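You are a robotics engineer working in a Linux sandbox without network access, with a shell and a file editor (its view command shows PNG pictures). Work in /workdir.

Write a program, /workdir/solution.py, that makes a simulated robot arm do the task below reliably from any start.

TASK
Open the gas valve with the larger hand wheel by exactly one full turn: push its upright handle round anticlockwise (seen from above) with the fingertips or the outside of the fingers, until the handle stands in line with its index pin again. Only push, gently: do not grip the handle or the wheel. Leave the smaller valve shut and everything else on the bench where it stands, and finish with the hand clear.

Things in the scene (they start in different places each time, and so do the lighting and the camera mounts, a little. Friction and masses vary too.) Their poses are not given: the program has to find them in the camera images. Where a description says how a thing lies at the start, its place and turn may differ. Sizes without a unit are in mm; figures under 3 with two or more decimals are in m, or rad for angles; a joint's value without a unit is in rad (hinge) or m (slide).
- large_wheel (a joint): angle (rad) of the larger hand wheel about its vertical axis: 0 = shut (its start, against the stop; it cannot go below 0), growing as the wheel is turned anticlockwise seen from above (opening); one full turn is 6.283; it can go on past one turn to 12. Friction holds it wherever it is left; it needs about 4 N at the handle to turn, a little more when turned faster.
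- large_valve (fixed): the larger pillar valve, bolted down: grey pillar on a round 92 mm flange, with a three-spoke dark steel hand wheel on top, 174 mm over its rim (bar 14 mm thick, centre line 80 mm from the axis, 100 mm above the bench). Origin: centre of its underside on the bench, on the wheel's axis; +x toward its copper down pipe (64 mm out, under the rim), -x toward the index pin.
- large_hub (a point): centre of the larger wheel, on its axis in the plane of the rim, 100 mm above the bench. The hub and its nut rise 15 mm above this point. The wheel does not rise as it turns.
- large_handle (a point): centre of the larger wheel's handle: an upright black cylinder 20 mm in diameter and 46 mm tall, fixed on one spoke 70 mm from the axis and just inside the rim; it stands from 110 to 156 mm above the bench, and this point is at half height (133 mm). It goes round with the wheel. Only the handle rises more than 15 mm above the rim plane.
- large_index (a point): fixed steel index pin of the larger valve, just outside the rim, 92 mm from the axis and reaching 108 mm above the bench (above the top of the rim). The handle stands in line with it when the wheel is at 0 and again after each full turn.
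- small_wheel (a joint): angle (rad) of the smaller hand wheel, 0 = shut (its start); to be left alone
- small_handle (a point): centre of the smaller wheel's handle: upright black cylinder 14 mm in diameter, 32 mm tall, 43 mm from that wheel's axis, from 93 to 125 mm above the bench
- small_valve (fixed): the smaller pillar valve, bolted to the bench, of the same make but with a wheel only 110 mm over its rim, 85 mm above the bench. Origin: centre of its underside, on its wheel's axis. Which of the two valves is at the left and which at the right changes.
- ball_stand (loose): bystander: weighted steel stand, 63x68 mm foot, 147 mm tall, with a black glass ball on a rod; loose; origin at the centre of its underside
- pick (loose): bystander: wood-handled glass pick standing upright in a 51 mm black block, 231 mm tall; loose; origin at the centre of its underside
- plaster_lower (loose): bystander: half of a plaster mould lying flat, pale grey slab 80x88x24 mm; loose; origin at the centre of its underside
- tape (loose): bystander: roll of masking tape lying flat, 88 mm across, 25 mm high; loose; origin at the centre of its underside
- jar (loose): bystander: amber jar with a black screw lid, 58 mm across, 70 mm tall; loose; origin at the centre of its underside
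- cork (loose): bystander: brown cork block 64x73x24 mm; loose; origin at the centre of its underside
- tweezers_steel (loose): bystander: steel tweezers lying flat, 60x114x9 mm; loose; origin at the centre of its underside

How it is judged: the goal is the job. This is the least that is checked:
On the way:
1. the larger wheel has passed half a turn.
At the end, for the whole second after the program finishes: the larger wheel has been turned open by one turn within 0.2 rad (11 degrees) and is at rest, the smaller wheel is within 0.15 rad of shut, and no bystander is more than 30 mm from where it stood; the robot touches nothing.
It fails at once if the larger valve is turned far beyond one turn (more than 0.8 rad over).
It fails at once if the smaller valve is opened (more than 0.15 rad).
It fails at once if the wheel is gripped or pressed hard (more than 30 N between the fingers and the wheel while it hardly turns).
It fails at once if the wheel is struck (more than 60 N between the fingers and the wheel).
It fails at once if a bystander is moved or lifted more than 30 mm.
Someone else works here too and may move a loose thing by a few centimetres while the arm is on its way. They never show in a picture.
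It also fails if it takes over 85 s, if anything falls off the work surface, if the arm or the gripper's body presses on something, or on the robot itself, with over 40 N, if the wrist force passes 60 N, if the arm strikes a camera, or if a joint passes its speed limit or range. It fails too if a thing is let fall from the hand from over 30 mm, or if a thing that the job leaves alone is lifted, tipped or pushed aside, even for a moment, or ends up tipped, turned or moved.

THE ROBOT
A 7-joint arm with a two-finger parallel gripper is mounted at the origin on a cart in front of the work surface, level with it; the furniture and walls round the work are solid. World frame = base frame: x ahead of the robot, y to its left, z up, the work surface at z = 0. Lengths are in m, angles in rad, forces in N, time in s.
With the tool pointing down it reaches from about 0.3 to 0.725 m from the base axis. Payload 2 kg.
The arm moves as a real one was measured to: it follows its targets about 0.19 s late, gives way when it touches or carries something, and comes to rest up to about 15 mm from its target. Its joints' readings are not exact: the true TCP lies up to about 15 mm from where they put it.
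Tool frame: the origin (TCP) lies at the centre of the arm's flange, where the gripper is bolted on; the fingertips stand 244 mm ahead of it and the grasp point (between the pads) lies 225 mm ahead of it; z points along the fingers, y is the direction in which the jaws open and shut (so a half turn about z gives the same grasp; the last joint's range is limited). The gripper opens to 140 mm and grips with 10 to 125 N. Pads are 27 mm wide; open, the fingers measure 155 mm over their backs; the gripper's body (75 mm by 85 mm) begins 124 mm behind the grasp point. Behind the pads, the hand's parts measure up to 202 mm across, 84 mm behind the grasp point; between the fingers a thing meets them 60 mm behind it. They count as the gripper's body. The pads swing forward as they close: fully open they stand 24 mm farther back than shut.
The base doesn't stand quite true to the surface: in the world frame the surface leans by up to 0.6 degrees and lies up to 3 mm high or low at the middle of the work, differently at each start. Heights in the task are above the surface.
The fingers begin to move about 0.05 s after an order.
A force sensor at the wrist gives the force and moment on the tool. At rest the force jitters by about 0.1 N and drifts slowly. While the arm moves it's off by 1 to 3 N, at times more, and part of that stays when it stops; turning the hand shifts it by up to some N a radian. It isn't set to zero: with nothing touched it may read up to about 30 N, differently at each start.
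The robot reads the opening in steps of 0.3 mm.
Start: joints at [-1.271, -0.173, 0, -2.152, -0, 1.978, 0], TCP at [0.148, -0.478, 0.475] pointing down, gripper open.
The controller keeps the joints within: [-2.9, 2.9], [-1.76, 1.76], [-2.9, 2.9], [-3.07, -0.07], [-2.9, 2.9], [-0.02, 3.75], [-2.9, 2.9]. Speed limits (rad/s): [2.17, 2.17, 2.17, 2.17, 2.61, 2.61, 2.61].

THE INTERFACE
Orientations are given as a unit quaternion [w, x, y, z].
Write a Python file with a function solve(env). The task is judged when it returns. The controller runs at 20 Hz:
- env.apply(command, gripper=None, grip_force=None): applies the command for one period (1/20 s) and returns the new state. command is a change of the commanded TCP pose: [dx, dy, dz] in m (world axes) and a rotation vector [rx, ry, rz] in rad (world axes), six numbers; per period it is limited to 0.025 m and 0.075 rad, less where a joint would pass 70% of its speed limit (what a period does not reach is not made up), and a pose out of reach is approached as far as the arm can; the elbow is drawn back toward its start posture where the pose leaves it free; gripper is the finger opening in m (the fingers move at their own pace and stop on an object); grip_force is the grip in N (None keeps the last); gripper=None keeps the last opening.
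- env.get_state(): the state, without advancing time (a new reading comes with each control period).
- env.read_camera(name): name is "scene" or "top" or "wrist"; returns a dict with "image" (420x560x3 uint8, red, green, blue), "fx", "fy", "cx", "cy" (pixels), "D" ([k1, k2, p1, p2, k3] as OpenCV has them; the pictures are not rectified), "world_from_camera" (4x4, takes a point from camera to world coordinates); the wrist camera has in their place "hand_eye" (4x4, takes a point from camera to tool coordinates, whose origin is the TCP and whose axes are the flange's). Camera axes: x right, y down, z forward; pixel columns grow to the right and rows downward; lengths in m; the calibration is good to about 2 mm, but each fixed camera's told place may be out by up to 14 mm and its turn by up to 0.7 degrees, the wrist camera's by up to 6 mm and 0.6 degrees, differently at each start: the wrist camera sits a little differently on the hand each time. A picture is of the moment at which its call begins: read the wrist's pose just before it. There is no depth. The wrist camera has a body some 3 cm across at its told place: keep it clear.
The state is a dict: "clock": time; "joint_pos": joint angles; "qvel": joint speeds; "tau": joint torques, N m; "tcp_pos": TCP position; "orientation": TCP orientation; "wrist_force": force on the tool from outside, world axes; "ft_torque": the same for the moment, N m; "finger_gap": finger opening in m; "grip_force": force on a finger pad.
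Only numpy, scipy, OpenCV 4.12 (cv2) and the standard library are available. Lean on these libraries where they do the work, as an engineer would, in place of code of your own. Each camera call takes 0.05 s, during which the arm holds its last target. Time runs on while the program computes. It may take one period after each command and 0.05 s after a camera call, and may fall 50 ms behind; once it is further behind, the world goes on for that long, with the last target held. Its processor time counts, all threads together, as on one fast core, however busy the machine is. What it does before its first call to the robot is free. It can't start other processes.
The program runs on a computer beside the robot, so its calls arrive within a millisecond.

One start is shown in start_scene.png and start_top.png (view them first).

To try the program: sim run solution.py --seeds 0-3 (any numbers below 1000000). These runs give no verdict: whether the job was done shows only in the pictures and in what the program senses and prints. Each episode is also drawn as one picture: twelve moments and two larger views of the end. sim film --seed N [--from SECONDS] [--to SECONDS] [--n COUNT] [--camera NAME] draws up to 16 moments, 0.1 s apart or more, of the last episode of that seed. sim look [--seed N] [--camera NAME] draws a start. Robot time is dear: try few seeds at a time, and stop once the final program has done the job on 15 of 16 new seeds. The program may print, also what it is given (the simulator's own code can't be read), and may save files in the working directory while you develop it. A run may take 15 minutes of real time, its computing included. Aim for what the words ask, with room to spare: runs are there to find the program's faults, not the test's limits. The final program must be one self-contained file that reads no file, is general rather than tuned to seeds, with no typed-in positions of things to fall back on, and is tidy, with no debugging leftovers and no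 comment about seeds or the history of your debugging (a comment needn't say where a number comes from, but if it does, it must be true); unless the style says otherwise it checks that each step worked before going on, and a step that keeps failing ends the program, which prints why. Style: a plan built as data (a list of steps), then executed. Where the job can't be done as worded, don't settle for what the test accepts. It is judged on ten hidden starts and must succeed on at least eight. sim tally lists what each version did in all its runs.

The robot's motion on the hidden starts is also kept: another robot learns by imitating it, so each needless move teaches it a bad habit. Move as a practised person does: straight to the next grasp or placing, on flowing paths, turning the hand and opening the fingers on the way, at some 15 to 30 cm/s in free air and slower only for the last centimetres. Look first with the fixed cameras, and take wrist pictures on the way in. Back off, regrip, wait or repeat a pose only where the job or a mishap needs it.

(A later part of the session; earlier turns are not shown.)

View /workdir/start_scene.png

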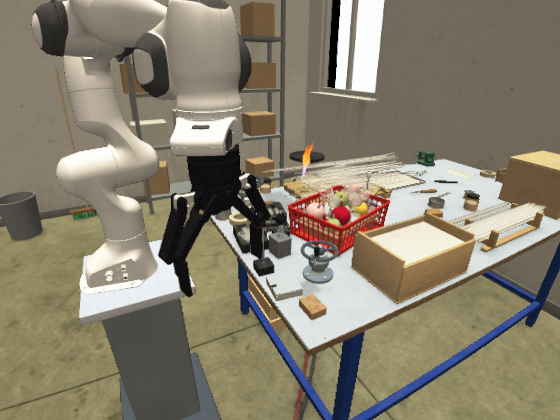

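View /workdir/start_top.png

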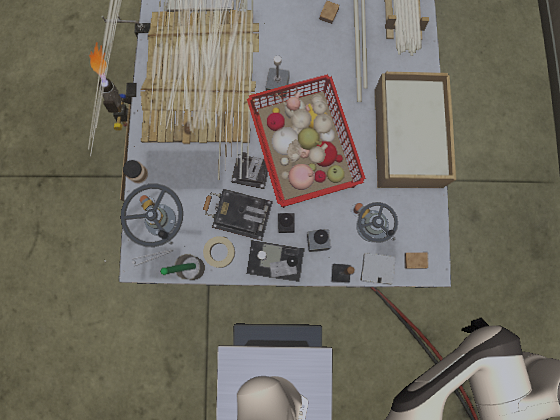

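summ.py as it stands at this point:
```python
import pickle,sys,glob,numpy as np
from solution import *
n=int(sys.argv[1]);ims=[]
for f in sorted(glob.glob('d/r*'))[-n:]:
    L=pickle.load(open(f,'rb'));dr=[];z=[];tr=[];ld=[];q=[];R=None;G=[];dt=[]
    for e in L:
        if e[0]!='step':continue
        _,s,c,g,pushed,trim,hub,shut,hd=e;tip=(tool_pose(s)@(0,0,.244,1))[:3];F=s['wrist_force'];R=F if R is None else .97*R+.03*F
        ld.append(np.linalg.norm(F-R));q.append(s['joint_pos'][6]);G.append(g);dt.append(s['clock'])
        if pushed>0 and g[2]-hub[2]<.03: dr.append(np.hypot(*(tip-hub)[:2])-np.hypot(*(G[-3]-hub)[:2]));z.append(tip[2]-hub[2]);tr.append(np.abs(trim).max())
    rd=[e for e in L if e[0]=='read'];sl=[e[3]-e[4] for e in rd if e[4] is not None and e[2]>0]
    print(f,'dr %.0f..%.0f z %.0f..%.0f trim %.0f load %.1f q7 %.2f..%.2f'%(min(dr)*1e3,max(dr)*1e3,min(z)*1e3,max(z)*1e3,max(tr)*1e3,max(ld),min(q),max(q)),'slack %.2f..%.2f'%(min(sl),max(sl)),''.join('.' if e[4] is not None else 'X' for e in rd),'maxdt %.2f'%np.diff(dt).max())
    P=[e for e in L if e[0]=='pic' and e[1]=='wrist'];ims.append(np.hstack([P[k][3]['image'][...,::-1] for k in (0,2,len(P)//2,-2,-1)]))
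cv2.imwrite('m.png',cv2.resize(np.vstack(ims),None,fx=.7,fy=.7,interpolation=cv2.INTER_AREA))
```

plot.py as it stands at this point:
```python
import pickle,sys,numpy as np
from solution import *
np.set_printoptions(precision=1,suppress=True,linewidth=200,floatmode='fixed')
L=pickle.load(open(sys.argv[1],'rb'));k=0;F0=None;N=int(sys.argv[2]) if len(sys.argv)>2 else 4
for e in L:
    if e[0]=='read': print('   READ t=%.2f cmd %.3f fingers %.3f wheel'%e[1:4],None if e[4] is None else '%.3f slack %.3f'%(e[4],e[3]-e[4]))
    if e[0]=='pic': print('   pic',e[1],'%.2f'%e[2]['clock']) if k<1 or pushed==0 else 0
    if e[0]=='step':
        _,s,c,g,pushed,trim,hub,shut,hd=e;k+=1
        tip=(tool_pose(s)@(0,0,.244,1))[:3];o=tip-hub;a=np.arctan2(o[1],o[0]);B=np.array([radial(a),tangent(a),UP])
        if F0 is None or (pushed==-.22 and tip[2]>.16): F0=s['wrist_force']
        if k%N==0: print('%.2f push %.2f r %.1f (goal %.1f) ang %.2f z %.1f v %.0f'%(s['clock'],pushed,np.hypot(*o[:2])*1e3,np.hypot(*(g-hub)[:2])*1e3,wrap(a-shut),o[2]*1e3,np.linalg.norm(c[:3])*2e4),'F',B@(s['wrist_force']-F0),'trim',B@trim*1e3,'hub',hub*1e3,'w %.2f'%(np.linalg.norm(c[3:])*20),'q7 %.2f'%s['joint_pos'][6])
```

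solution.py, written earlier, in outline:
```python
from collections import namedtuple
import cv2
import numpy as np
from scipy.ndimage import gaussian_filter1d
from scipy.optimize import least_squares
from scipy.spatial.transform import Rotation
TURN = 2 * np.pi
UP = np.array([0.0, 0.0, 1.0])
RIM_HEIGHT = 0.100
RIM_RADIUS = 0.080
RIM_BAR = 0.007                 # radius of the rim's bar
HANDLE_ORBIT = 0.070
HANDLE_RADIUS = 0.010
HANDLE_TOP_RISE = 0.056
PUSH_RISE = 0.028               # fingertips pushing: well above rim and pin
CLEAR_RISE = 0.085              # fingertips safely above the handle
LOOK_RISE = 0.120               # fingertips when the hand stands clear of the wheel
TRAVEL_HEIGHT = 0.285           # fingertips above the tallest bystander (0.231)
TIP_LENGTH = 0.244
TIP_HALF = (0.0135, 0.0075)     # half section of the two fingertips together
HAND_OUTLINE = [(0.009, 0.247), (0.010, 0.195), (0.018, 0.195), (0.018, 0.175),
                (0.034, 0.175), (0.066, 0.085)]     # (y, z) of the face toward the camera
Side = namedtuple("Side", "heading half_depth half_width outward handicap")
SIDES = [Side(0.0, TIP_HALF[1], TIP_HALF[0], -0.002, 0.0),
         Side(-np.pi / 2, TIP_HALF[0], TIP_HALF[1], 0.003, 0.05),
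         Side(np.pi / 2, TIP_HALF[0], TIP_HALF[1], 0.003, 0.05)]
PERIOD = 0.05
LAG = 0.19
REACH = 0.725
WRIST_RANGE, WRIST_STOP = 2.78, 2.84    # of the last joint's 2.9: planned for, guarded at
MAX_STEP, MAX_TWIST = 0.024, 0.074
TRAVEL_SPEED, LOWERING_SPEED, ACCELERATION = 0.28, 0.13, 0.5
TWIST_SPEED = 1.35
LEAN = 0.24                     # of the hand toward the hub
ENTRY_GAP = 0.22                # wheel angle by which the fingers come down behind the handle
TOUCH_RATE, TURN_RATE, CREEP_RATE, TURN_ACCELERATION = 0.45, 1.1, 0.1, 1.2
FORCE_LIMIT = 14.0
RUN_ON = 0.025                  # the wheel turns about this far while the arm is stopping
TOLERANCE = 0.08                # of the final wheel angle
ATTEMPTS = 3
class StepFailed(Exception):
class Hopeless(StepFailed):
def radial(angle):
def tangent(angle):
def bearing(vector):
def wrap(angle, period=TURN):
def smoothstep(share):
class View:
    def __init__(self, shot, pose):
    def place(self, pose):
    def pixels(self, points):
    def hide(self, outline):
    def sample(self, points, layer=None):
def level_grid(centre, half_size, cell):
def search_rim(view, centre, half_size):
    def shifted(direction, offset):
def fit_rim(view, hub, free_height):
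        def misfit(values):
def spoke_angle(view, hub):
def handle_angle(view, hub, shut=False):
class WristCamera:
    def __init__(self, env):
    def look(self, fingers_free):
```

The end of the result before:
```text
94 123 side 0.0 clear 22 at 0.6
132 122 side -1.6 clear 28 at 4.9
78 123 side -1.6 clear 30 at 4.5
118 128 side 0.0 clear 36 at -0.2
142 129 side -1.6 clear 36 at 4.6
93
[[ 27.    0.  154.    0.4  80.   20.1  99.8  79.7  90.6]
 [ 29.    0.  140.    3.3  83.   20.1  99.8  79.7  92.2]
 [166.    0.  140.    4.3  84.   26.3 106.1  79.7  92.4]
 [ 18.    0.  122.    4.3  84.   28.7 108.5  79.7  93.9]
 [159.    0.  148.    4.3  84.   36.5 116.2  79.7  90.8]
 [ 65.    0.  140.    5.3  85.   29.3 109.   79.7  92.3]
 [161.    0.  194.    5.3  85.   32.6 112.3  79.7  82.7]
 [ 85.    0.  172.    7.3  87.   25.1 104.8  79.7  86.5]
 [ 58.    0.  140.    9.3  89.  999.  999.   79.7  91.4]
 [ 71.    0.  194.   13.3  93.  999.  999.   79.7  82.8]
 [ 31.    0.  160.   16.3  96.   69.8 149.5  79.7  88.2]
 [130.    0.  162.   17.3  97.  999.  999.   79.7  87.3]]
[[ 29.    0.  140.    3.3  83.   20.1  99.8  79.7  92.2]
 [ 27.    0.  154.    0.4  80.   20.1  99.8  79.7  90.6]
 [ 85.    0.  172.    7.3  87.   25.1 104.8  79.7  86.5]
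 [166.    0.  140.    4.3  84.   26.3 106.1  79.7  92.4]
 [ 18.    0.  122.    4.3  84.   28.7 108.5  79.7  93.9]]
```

```bash
cd /workdir; cat solution.py wrap.py > dev.py; for s in 1006 27 29 161 140 162; do sim run dev.py --seeds $s | grep -v -e drawn -e '1 run' -e printed -e eye; done; python3 summ.py 6
```

View /workdir/m.png

```text
seed 1006: ran (12.7 s)
  peaks (forces smoothed over 0.04 s; joint_speed as a share of its limit): {'wrist_N': 10.51, 'joint_speed': 0.65}
    Valve open: the handle stands +0.009 rad from the index pin.
    hub [ 0.519 -0.344  0.096] shut 2.34 side 0.0 slants [-0.57, 0.27]
    d/r1799217009169.pkl
seed 27: ran (12.55 s)
  peaks (forces smoothed over 0.04 s; joint_speed as a share of its limit): {'wrist_N': 9.1, 'joint_speed': 0.64}
    Valve open: the handle stands +0.000 rad from the index pin.
    hub [ 0.517 -0.315  0.1  ] shut 2.71 side 0.0 slants [-0.3, 0.43]
    d/r1799217036309.pkl
seed 29: ran (12.6 s)
  peaks (forces smoothed over 0.04 s; joint_speed as a share of its limit): {'wrist_N': 10.01, 'joint_speed': 0.63}
    Valve open: the handle stands +0.000 rad from the index pin.
    hub [ 0.52  -0.31   0.107] shut 2.50 side 0.0 slants [-0.48, 0.3]
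    d/r1799217067110.pkl
seed 161: ran (12.75 s)
  peaks (forces smoothed over 0.04 s; joint_speed as a share of its limit): {'wrist_N': 8.44, 'joint_speed': 0.67}
    Valve open: the handle stands -0.017 rad from the index pin.
    hub [ 0.521 -0.329  0.097] shut 3.40 side 0.0 slants [0.22, 1.04]
    d/r1799217094831.pkl
seed 140: ran (14.35 s)
  peaks (forces smoothed over 0.04 s; joint_speed as a share of its limit): {'wrist_N': 7.27, 'joint_speed': 0.56}
    Valve open: the handle stands +0.009 rad from the index pin.
    hub [0.602 0.295 0.101] shut 2.73 side 0.0 slants [-1.12, 0.25]
    d/r1799217121913.pkl
seed 162: ran (12.35 s)
  peaks (forces smoothed over 0.04 s; joint_speed as a share of its limit): {'wrist_N': 10.16, 'joint_speed': 0.69}
    Valve open: the handle stands +0.000 rad from the index pin.
    hub [ 0.487 -0.373  0.097] shut 3.51 side -1.6 slants [-1.07, 0.34]
    d/r1799217153600.pkl
d/r1799217009169.pkl dr -3..5 z 23..32 trim 25 load 9.8 q7 -2.65..2.79 slack -0.10..0.05 ............. maxdt 0.10
d/r1799217036309.pkl dr -6..4 z 24..32 trim 23 load 8.7 q7 -2.79..2.75 slack -0.09..0.03 ............. maxdt 0.10
d/r1799217067110.pkl dr -5..5 z 23..32 trim 22 load 8.3 q7 -2.72..2.77 slack -0.10..0.04 ............. maxdt 0.10
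d/r1799217094831.pkl dr -6..2 z 26..31 trim 22 load 8.2 q7 -2.83..2.68 slack -0.06..0.05 .............. maxdt 0.10
d/r1799217121913.pkl dr -5..11 z 22..31 trim 27 load 8.7 q7 -1.98..2.81 slack -0.06..0.01 ............. maxdt 0.10
d/r1799217153600.pkl dr -8..10 z 25..33 trim 27 load 9.0 q7 -2.15..2.78 slack -0.03..0.02 .............. maxdt 0.10
```

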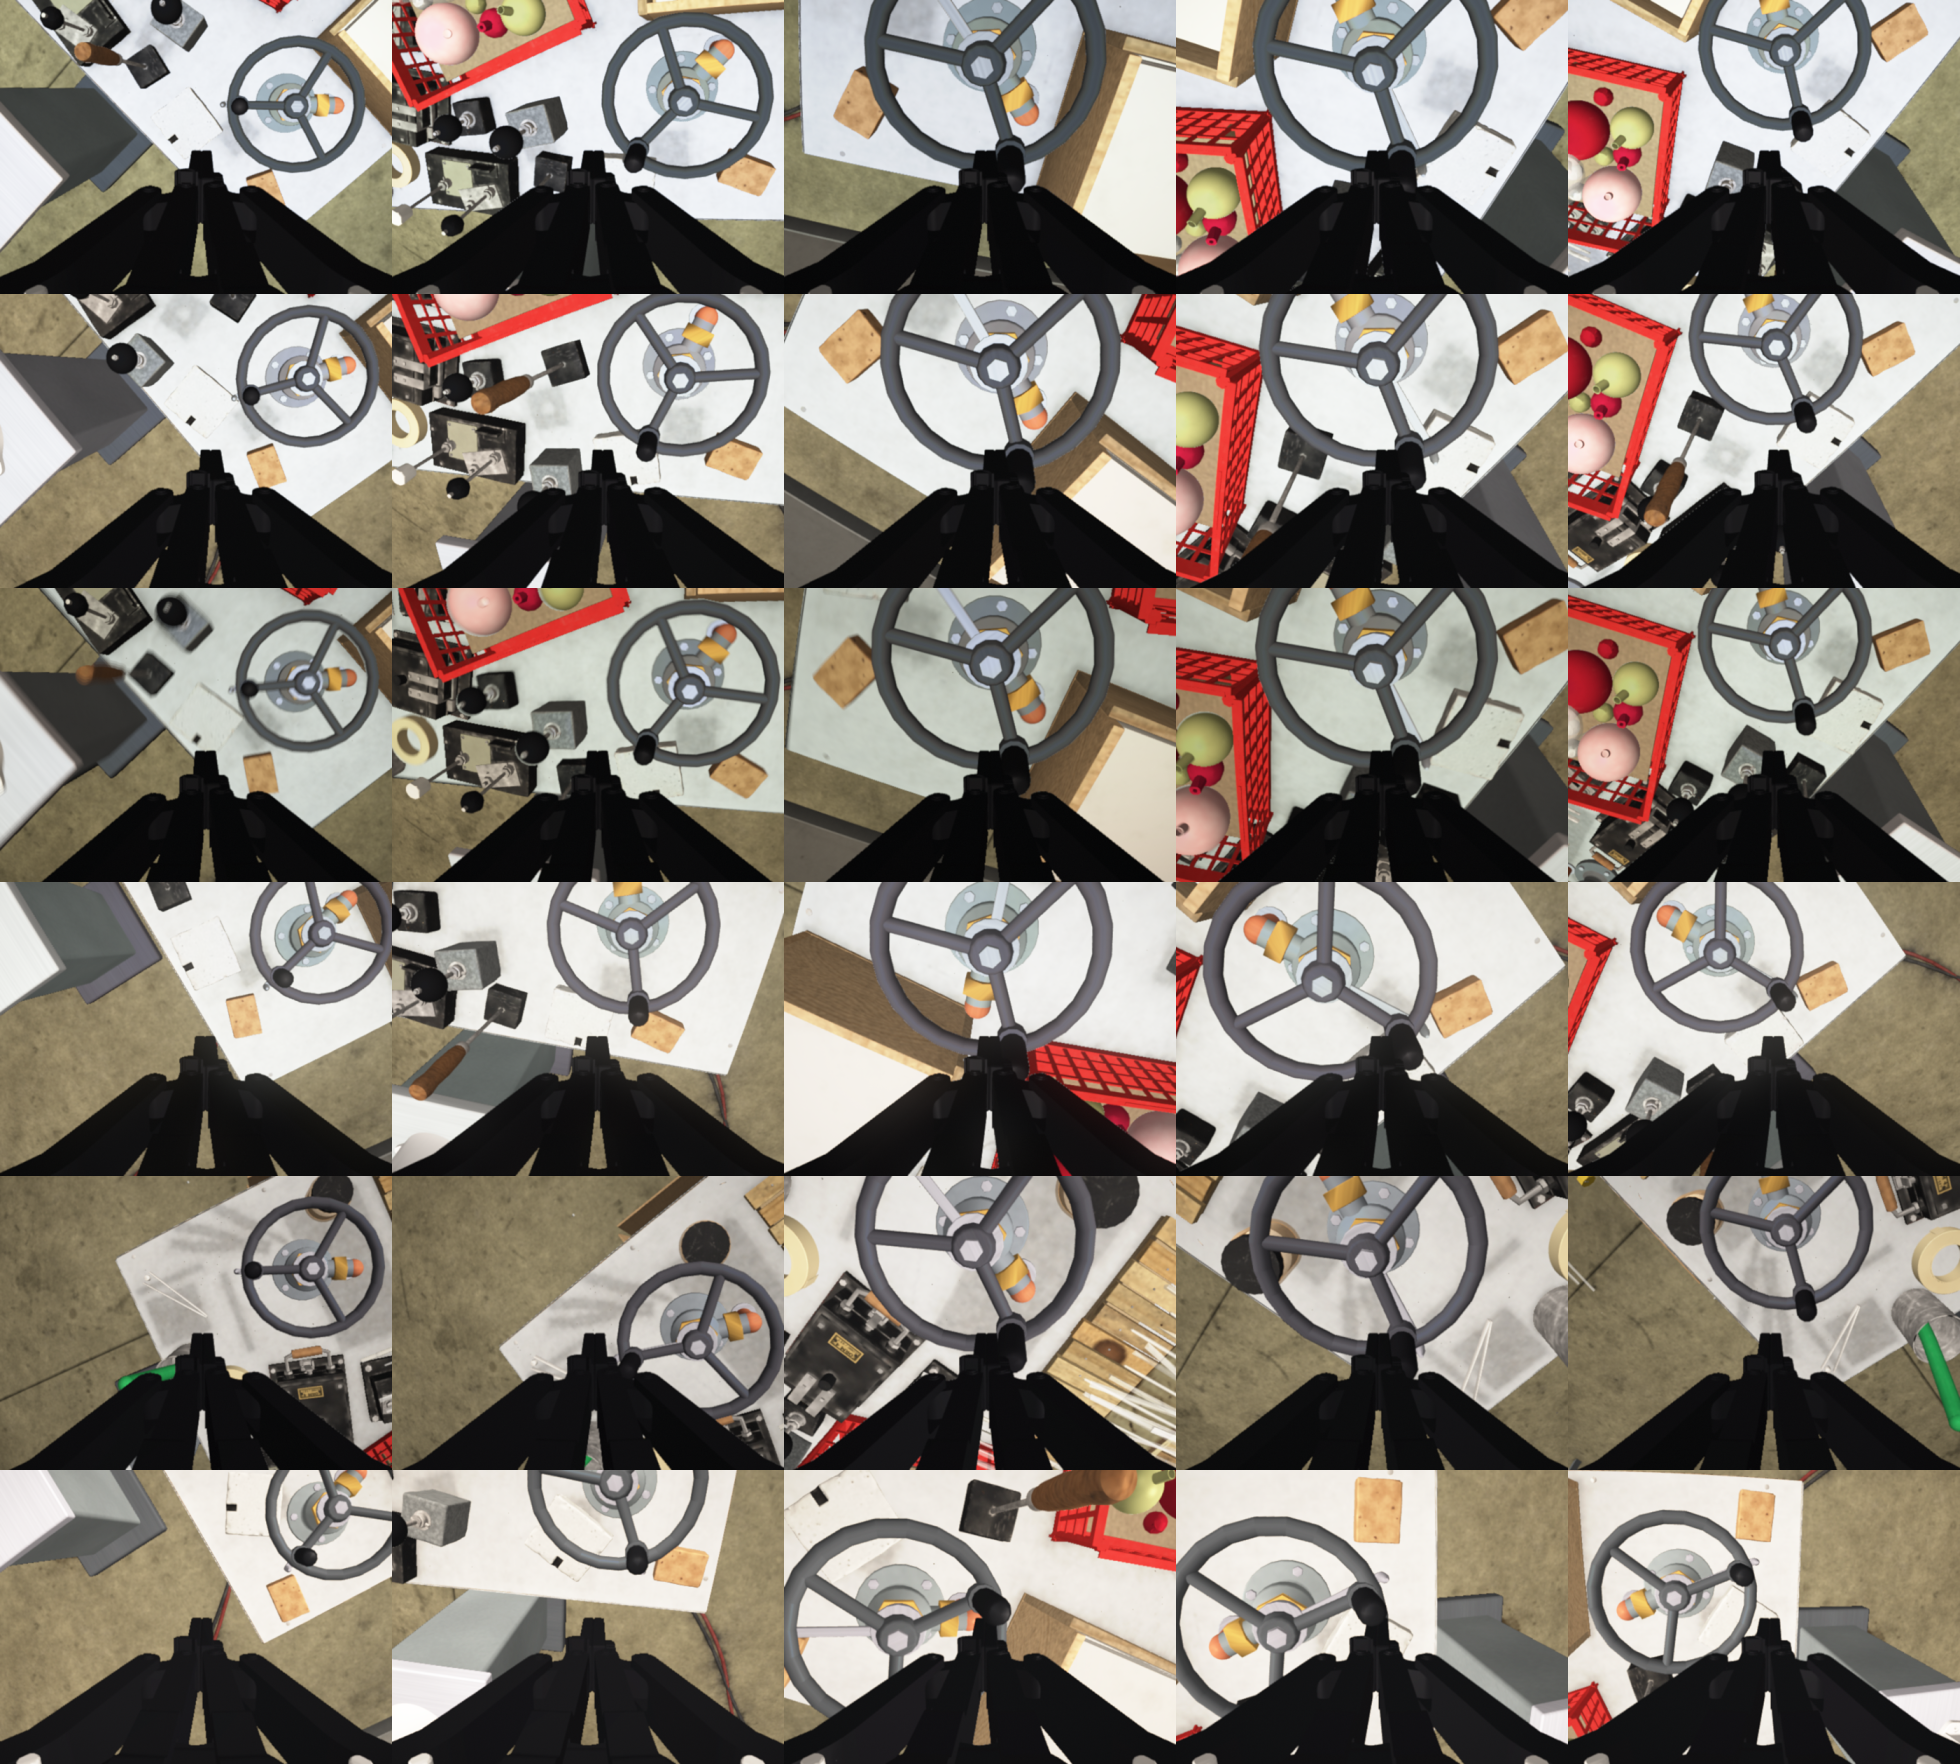

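```bash
cd /workdir; cat > t16.py <<'E'
from solution import *
import pickle,glob
class E:
    def get_state(s): return s.s
    def read_camera(s,n): return s.c
ims=[]
for f in sorted(glob.glob('d/r*'))[-6:]:
    L=pickle.load(open(f,'rb'));S=[e for e in L if e[0]=='step'];rows=[]
    for k,(_,s,c,g,pushed,trim,hub,shut,att) in enumerate(S):
        T=tool_pose(s);tip=(T@(0,0,.244,1))[:3]
        if pushed>0 and g[2]-hub[2]<.03:
            C=np.array([(T@(a*.0135,b*.0075,.24,1))[:2] for a in(1,-1) for b in(1,-1)])-hub[:2]
            rows.append([pushed,np.hypot(*(tip-hub)[:2])-np.hypot(*(S[k-3][3]-hub)[:2]),C[:,0].max(),np.linalg.norm(s['wrist_force']-S[k-3][1]['wrist_force']),bearing(tip-hub)])
    r=np.array(rows);print('max x reach %.0f'%(r[:,2].max()*1e3),'dF near box %.1f else %.1f'%(r[abs(r[:,4])<.6,3].max(),r[abs(r[:,4])>.6,3].max()),'dr',np.round(r[::7,1]*1e3).astype(int))
    e=E();cam=WristCamera(e);e.s,e.c=[x for x in L if x[0]=='pic'][-1][2:];v=cam.look(True);hub=fit_rim(v,hub,True);a=spoke_angle(v,hub);a=shut+wrap(a-shut,TURN/3)
    u,w=np.meshgrid(np.arange(0,.12,.0003),np.arange(-.03,.03,.0003));g=hub+u[...,None]*radial(a)+w[...,None]*tangent(a)+.004*UP
    im=np.nan_to_num(v.sample(g,v.colour.astype(np.float32))).astype(np.uint8)[...,::-1].copy();im[100,::3]=(0,0,255);ims.append(im)
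cv2.imwrite('m.png',np.vstack([np.hstack(ims[:3]),np.hstack(ims[3:])]))
E
python3 t16.py
```

View /workdir/m.png

```text
max x reach 83 dF near box 4.2 else 6.3 dr [ 1 -1 -2 -3  2  2  0  0  1  4  4  4  5  4 -1  0  1  1]
max x reach 81 dF near box 4.1 else 5.5 dr [ 1  2  0  0 -2 -5 -6 -4  1  1  1  2  2  2  2  3  4  3]
max x reach 83 dF near box 4.8 else 4.4 dr [ 1  0 -1 -1  0 -2 -5 -1  2  3  4  4  3  2  1  2  3  2]
max x reach 81 dF near box 3.9 else 4.3 dr [-1  0 -2 -5 -5 -4  0  1  2  2  2  1  1  2  2  1 -2 -4 -5]
max x reach 81 dF near box 4.1 else 6.6 dr [ 0 -2 -2 -2  8 11  9  8  2  0  0  0 -4 -3 -4 -4 -3 -1]
max x reach 71 dF near box 4.7 else 5.7 dr [ 1  4  4  4  6 -3 -6 -5 -7 -6 -7 -7 -2 -2 -2 -2  0  3]
```

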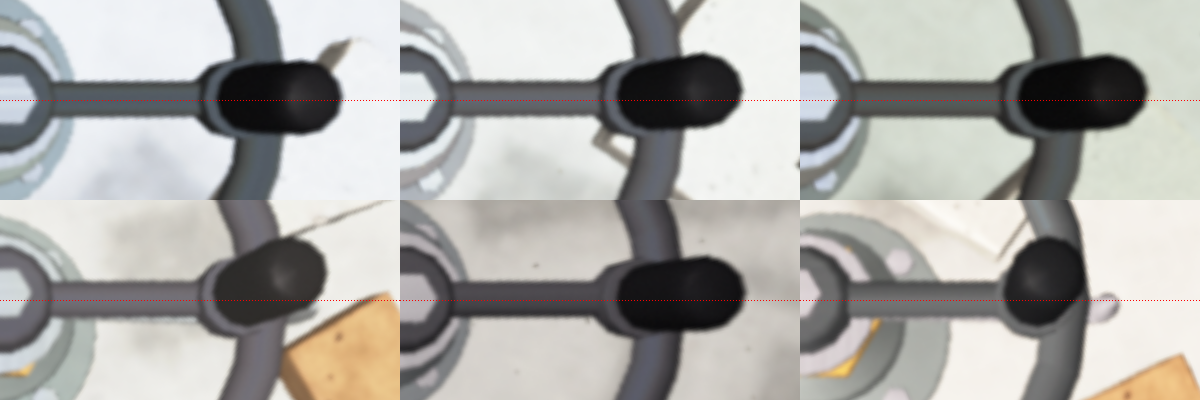

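```bash
cd /workdir; cat solution.py wrap.py > dev.py; cat >> dev.py <<'E'

_turn = Job.turn
_n = []
_cc = Job.check_contact
def _c(self, fingers, slack):
    if fingers > 3.5 and not _n:
        _n.append(1); raise StepFailed("injected")
    return _cc(self, fingers, slack)
Job.check_contact = _c
RUN_ON = 0.025
_w = Job.withdraw
def _t2(self):
    global RUN_ON
    _n.append(1) if len(_n) else None
    RUN_ON = 0.2 if len(_n) == 2 else 0.025
    _turn(self)
PLAN[3] = PLAN[3]._replace(action=_t2)
E
sim run dev.py --seeds 1006
```

```text
seed 1006: ran (28.3 s)
  peaks (forces smoothed over 0.04 s; joint_speed as a share of its limit): {'wrist_N': 10.51, 'joint_speed': 0.65}
  printed:
    Step 'turn' failed: injected.
    Step 'look again' failed: the wrist camera does not show the wheel and its handle.
    Step 'withdraw' failed: the handle stands 0.12 rad short of the pin.
    Step 'approach' failed: the fingers do not come down freely.
    Step 'approach' failed: the fingers do not come down freely.
    Step 'approach' failed: the fingers do not come down freely.
    Giving up.
    eye [ 4.4 -2.4]
    hub [ 0.519 -0.344  0.094] shut 2.34 side -1.6 slants [-2.14, 0.34]
    d/r1799217228440.pkl
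seed 1006 drawn, picture: /workdir/pics/film_35_1006.png
1 run
```

```bash
cd /workdir; f=d/r1799217228440.pkl; python3 plot.py $f 2 | awk '$1>15.5 && $1<22.5 || /READ/' | sed 's/hub.*\] w/w/' | tail -75; python3 - $f <<'E'
import pickle,sys,cv2,numpy as np
from solution import *
class E:
    def get_state(s): return s.s
    def read_camera(s,n): return s.c
e=E();cam=WristCamera(e);ims=[]
for x in pickle.load(open(sys.argv[1],'rb')):
  if x[0]=='step': hub=x[6]
  if x[0]=='pic' and x[1]=='wrist' and tool_pose(x[2])[2,3]>.43 and x[2]['clock']>5:
    e.s,e.c=x[2:];v=cam.look(True);h=fit_rim(v,hub,True);print(x[2]['clock'],h,h is not None and (spoke_angle(v,h),handle_angle(v,h)))
    im=x[3]['image'][...,::-1].copy();cv2.putText(im,'%.2f'%x[2]['clock'],(5,25),0,.8,(0,0,255),2);ims.append(im)
while len(ims)%3: ims.append(ims[0]*0)
cv2.imwrite('m.png',np.vstack([np.hstack(ims[i:i+3]) for i in range(0,len(ims),3)]))
E
```

View /workdir/m.png

```text
   READ t=5.25 cmd 1.387 fingers 1.108 wheel 1.126 slack -0.017
   READ t=6.00 cmd 2.212 fingers 2.037 wheel 2.033 slack 0.004
   READ t=6.75 cmd 3.037 fingers 2.895 wheel 2.862 slack 0.033
   READ t=14.00 cmd 4.370 fingers 4.045 wheel 3.988 slack 0.057
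   READ t=14.75 cmd 5.195 fingers 4.966 wheel 4.957 slack 0.009
   READ t=15.50 cmd 5.986 fingers 5.888 wheel 5.890 slack -0.003
15.55 push 6.06 r 67.3 (goal 69.0) ang -0.65 z 26.5 v 50 F [-5.0 -8.6 -3.6] trim [ 7.2 20.7  2.4] w 1.37 q7 -0.72
15.65 push 6.11 r 68.1 (goal 68.8) ang -0.58 z 27.3 v 20 F [-5.4 -9.8 -5.2] trim [ 7.7 20.1  2.7] w 0.49 q7 -0.78
15.75 push 6.15 r 68.7 (goal 68.8) ang -0.52 z 27.7 v 16 F [-5.5 -8.6 -3.6] trim [ 8.2 19.6  2.8] w 0.40 q7 -0.85
15.85 push 6.15 r 68.8 (goal 68.7) ang -0.47 z 27.8 v 126 F [-5.3 -7.5 -2.2] trim [4.5 9.2 1.4] w 0.00 q7 -0.90
15.95 push 6.15 r 69.8 (goal 68.8) ang -0.46 z 28.6 v 88 F [-3.6 -4.9 -0.5] trim [2.2 4.4 0.7] w 0.00 q7 -0.92
16.05 push 6.15 r 72.4 (goal 69.4) ang -0.48 z 30.7 v 110 F [-1.3 -2.7 -0.7] trim [0.7 1.4 0.2] w 0.00 q7 -0.92
16.15 push 6.15 r 72.9 (goal 69.7) ang -0.56 z 34.0 v 125 F [-0.7 -3.5 -1.5] trim [-0.3 -0.5 -0.2] w 0.00 q7 -0.92
16.25 push 6.15 r 73.1 (goal 69.7) ang -0.67 z 39.5 v 185 F [-2.1 -4.1  0.4] trim [-0.9 -1.6 -0.4] w 0.00 q7 -0.92
16.35 push 6.15 r 73.2 (goal 69.7) ang -0.73 z 49.1 v 227 F [-0.7 -4.9 -1.1] trim [-1.5 -1.8 -0.2] w 0.00 q7 -0.92
16.45 push 6.15 r 71.6 (goal 69.7) ang -0.74 z 63.8 v 185 F [ 0.3 -3.6 -0.1] trim [-2.1 -1.2  0.9] w 0.00 q7 -0.92
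16.55 push 6.15 r 68.4 (goal 69.7) ang -0.73 z 82.4 v 131 F [-1.8 -2.4  1.6] trim [-2.4 -0.5  2.5] w 0.00 q7 -0.92
16.65 push 6.15 r 66.0 (goal 69.7) ang -0.71 z 101.8 v 47 F [-1.9 -4.4  1.1] trim [-2.0 -0.0  3.9] w 0.00 q7 -0.92
16.75 push 6.15 r 65.4 (goal 69.7) ang -0.70 z 117.3 v 35 F [-0.4 -3.4  0.8] trim [-1.2  0.2  4.2] w 0.00 q7 -0.92
16.85 push 6.15 r 66.4 (goal 69.7) ang -0.71 z 124.9 v 33 F [-1.8 -3.8  1.2] trim [-0.4  0.3  3.5] w 0.00 q7 -0.91
16.95 push 6.15 r 68.2 (goal 69.7) ang -0.72 z 125.3 v 19 F [-0.2 -4.0  0.3] trim [0.2 0.6 2.4] w 0.00 q7 -0.91
   READ t=17.00 cmd 6.150 fingers 6.283 wheel 6.161 slack 0.122
17.10 push 6.15 r 72.3 (goal 71.5) ang -0.71 z 122.1 v 28 F [-1.0 -3.3 -0.1] trim [0.2 1.0 1.6] w 0.09 q7 -0.91
17.20 push 6.15 r 71.7 (goal 67.1) ang -0.70 z 121.2 v 55 F [-0.9 -3.4  0.3] trim [0.2 1.0 1.2] w 0.19 q7 -0.91
17.30 push 6.15 r 70.3 (goal 58.8) ang -0.69 z 121.0 v 96 F [-1.0 -3.0  0.0] trim [0.1 0.8 0.9] w 0.26 q7 -0.91
17.40 push 6.15 r 66.0 (goal 47.8) ang -0.69 z 121.5 v 130 F [-0.8 -2.6 -0.3] trim [-0.6 -0.1  0.6] w 0.31 q7 -0.91
17.50 push 6.15 r 55.9 (goal 38.8) ang -0.77 z 122.7 v 119 F [ 1.4 -2.6  0.1] trim [-1.8 -1.9  0.2] w 0.34 q7 -0.91
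17.60 push 6.15 r 43.5 (goal 34.4) ang -0.99 z 123.6 v 94 F [ 1.3 -2.6  0.8] trim [-2.4 -4.5 -0.4] w 0.34 q7 -0.91
17.70 push 6.15 r 34.2 (goal 36.1) ang -1.41 z 122.8 v 76 F [ 1.3 -3.1  2.4] trim [-0.4 -7.0 -1.1] w 0.31 q7 -0.90
17.80 push 6.15 r 33.2 (goal 43.3) ang -1.93 z 120.6 v 71 F [ 3.5 -1.8 -0.2] trim [ 3.7 -7.5 -1.6] w 0.27 q7 -0.90
17.90 push 6.15 r 39.0 (goal 52.0) ang -2.33 z 118.5 v 49 F [ 2.5 -0.6 -0.0] trim [ 7.0 -6.0 -1.7] w 0.19 q7 -0.89
18.00 push 6.15 r 47.0 (goal 57.9) ang -2.56 z 117.7 v 32 F [4.0 0.1 0.7] trim [ 8.9 -4.8 -1.3] w 0.09 q7 -0.89
18.10 push 6.15 r 54.1 (goal 60.0) ang -2.68 z 118.5 v 5 F [4.1 0.6 0.1] trim [10.1 -4.1 -0.9] w 0.00 q7 -0.89
18.20 push 6.15 r 58.8 (goal 60.0) ang -2.73 z 119.8 v 8 F [ 3.3  1.5 -0.2] trim [10.9 -3.8 -0.7] w 0.00 q7 -0.89
18.35 push 5.94 r 61.1 (goal 59.3) ang -2.75 z 121.3 v 41 F [3.6 0.8 0.3] trim [10.9 -3.7 -0.7] w 0.05 q7 -0.89
18.45 push 5.94 r 61.1 (goal 57.2) ang -2.75 z 121.2 v 37 F [3.7 1.0 0.1] trim [10.6 -3.6 -0.8] w 0.24 q7 -0.89
18.55 push 5.94 r 61.1 (goal 51.2) ang -2.75 z 121.2 v 71 F [3.6 1.5 0.1] trim [10.2 -3.5 -0.9] w 0.37 q7 -0.88
18.65 push 5.94 r 60.6 (goal 42.3) ang -2.75 z 120.6 v 142 F [3.9 0.9 1.0] trim [ 9.3 -3.0 -1.1] w 0.45 q7 -0.87
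18.75 push 5.94 r 57.3 (goal 33.8) ang -2.68 z 118.0 v 211 F [ 3.6 -1.8  0.6] trim [ 7.1 -2.3 -1.0] w 0.48 q7 -0.85
18.85 push 5.94 r 48.9 (goal 34.8) ang -2.48 z 114.7 v 237 F [ 4.5 -0.6 -0.5] trim [ 3.7 -1.3 -0.4] w 0.46 q7 -0.83
18.95 push 5.94 r 39.4 (goal 48.3) ang -2.03 z 113.6 v 175 F [ 3.1 -3.4 -1.5] trim [0.8 0.9 0.8] w 0.43 q7 -0.81
19.05 push 5.94 r 40.5 (goal 62.2) ang -1.36 z 116.1 v 132 F [-0.7 -6.0 -1.0] trim [1.6 4.2 2.0] w 0.38 q7 -0.80
19.15 push 5.94 r 53.3 (goal 67.9) ang -0.91 z 118.8 v 167 F [-0.6 -3.4  1.7] trim [5.0 5.9 2.5] w 0.27 q7 -0.78
19.25 push 5.94 r 66.8 (goal 68.7) ang -0.67 z 116.0 v 194 F [-1.2 -4.5  0.7] trim [7.6 5.7 1.9] w 0.07 q7 -0.77
19.35 push 5.94 r 75.2 (goal 68.8) ang -0.55 z 105.4 v 198 F [-1.2 -3.4  0.8] trim [ 7.8  4.2 -0.0] w 0.00 q7 -0.77
19.45 push 5.94 r 75.5 (goal 68.8) ang -0.52 z 89.0 v 141 F [-1.1 -2.1  1.2] trim [ 6.4  2.2 -2.0] w 0.00 q7 -0.77
19.55 push 5.94 r 73.1 (goal 75.5) ang -0.54 z 71.4 v 190 F [-1.2 -3.1 -2.9] trim [ 2.0 -0.6 -2.0] w 0.00 q7 -0.77
19.65 push 5.94 r 73.8 (goal 75.6) ang -0.54 z 64.2 v 77 F [-2.0 -3.1 -3.0] trim [ 0.1 -1.8 -1.5] w 0.00 q7 -0.77
19.75 push 5.94 r 70.4 (goal 76.1) ang -0.59 z 70.6 v 201 F [-1.6 -3.7 -0.7] trim [ 0.4 -1.0  2.7] w 0.00 q7 -0.76
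19.85 push 5.94 r 69.4 (goal 76.4) ang -0.62 z 85.6 v 89 F [-1.8 -1.8 -1.4] trim [ 1.4 -0.6  5.4] w 0.00 q7 -0.76
19.95 push 5.94 r 70.5 (goal 76.4) ang -0.64 z 104.1 v 20 F [-1.1 -2.6  0.2] trim [ 2.8 -1.0  6.3] w 0.00 q7 -0.75
20.05 push 5.94 r 72.4 (goal 76.4) ang -0.66 z 118.0 v 19 F [-1.5 -2.3  1.6] trim [ 3.9 -1.4  5.5] w 0.00 q7 -0.74
20.15 push 5.94 r 74.2 (goal 76.4) ang -0.68 z 123.3 v 14 F [-1.2 -3.3  0.6] trim [ 4.6 -1.4  4.3] w 0.00 q7 -0.74
20.25 push 5.94 r 75.1 (goal 76.4) ang -0.69 z 123.0 v 9 F [-1.0 -3.2  0.1] trim [ 5.0 -1.4  3.4] w 0.00 q7 -0.74
20.35 push 5.94 r 75.3 (goal 76.4) ang -0.68 z 122.2 v 8 F [-1.2 -3.3 -0.4] trim [ 5.2 -1.3  2.8] w 0.03 q7 -0.74
20.45 push 5.94 r 75.3 (goal 74.1) ang -0.68 z 121.9 v 36 F [-1.3 -3.3 -0.2] trim [ 5.5 -1.2  2.4] w 0.13 q7 -0.74
20.55 push 5.94 r 75.3 (goal 67.2) ang -0.68 z 121.8 v 74 F [-1.8 -3.4 -0.3] trim [ 5.6 -1.2  2.1] w 0.20 q7 -0.74
20.65 push 5.94 r 74.9 (goal 56.1) ang -0.69 z 121.9 v 134 F [-1.1 -2.9 -0.0] trim [ 5.2 -1.4  1.7] w 0.26 q7 -0.74
20.75 push 5.94 r 70.0 (goal 43.8) ang -0.71 z 122.7 v 150 F [-0.6 -2.9  0.5] trim [ 3.6 -2.0  1.3] w 0.30 q7 -0.74
20.85 push 5.94 r 57.6 (goal 33.7) ang -0.78 z 124.0 v 135 F [-1.1 -4.5 -0.2] trim [ 1.2 -3.2  0.7] w 0.32 q7 -0.74
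20.95 push 5.94 r 41.4 (goal 28.4) ang -0.96 z 124.5 v 100 F [-1.1 -4.3 -0.3] trim [-0.3 -5.0 -0.2] w 0.32 q7 -0.73
21.05 push 5.94 r 28.4 (goal 30.4) ang -1.40 z 123.2 v 81 F [ 0.8 -3.5  0.8] trim [ 1.4 -6.8 -1.0] w 0.29 q7 -0.73
21.15 push 5.94 r 26.6 (goal 38.7) ang -2.05 z 120.5 v 86 F [ 3.5 -2.5 -0.9] trim [ 6.0 -5.7 -1.6] w 0.25 q7 -0.72
21.25 push 5.94 r 33.7 (goal 49.0) ang -2.49 z 118.3 v 68 F [ 2.9 -1.2 -0.7] trim [ 8.7 -3.1 -1.5] w 0.19 q7 -0.72
21.35 push 5.94 r 43.0 (goal 56.5) ang -2.72 z 117.9 v 49 F [4.0 0.2 0.0] trim [10.0 -1.7 -1.1] w 0.10 q7 -0.71
21.45 push 5.94 r 51.9 (goal 59.8) ang -2.84 z 119.1 v 15 F [ 2.9  0.5 -0.2] trim [11.0 -1.3 -0.8] w 0.01 q7 -0.71
21.55 push 5.94 r 59.0 (goal 60.0) ang -2.91 z 120.3 v 16 F [ 2.9  1.0 -0.3] trim [11.7 -1.1 -0.7] w 0.00 q7 -0.71
21.65 push 5.94 r 62.6 (goal 60.0) ang -2.95 z 120.5 v 26 F [3.8 1.2 0.3] trim [11.6 -1.0 -0.7] w 0.00 q7 -0.71
21.80 push 5.94 r 62.8 (goal 59.2) ang -2.96 z 120.1 v 23 F [ 3.3  1.4 -0.1] trim [11.0 -0.9 -0.7] w 0.10 q7 -0.71
21.90 push 5.94 r 62.8 (goal 54.8) ang -2.95 z 120.1 v 54 F [2.9 1.7 0.0] trim [10.4 -1.0 -0.7] w 0.21 q7 -0.71
22.00 push 5.94 r 62.8 (goal 46.3) ang -2.94 z 120.0 v 102 F [3.2 1.8 0.5] trim [ 9.6 -1.1 -0.6] w 0.29 q7 -0.71
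22.10 push 5.94 r 61.3 (goal 35.1) ang -2.93 z 119.0 v 180 F [4.2 1.2 0.6] trim [ 7.8 -0.7 -0.5] w 0.35 q7 -0.71
22.20 push 5.94 r 53.6 (goal 26.7) ang -2.84 z 116.4 v 233 F [ 4.3 -0.1  2.4] trim [ 4.8 -0.1 -0.2] w 0.37 q7 -0.71
22.30 push 5.94 r 40.1 (goal 34.2) ang -2.56 z 114.6 v 209 F [ 2.9 -0.8 -0.9] trim [1.5 1.3 0.7] w 0.36 q7 -0.71
22.40 push 5.94 r 31.3 (goal 50.8) ang -1.87 z 115.6 v 149 F [ 2.7 -4.3 -1.5] trim [1.1 4.0 1.8] w 0.32 q7 -0.71
9.6 [ 0.52016986 -0.34360677  0.09638753] (np.float64(1.9024088846738192), None)
10.7 [ 0.51965085 -0.34383619  0.0940468 ] (np.float64(1.9024088846738192), np.float64(6.0911990894602095))
16.95 [ 0.51797498 -0.34475398  0.09544497] (np.float64(0.12217304763960307), np.float64(2.2165681500327983))
18.25 [ 0.51942127 -0.34383421  0.09415914] (np.float64(0.12217304763960307), np.float64(2.2165681500327983))
21.65 [ 0.51930053 -0.34375166  0.09396207] (np.float64(0.12217304763960307), np.float64(2.2165681500327983))
25.0 [ 0.51926774 -0.34379256  0.09401571] (np.float64(0.12217304763960307), np.float64(2.2165681500327983))
```

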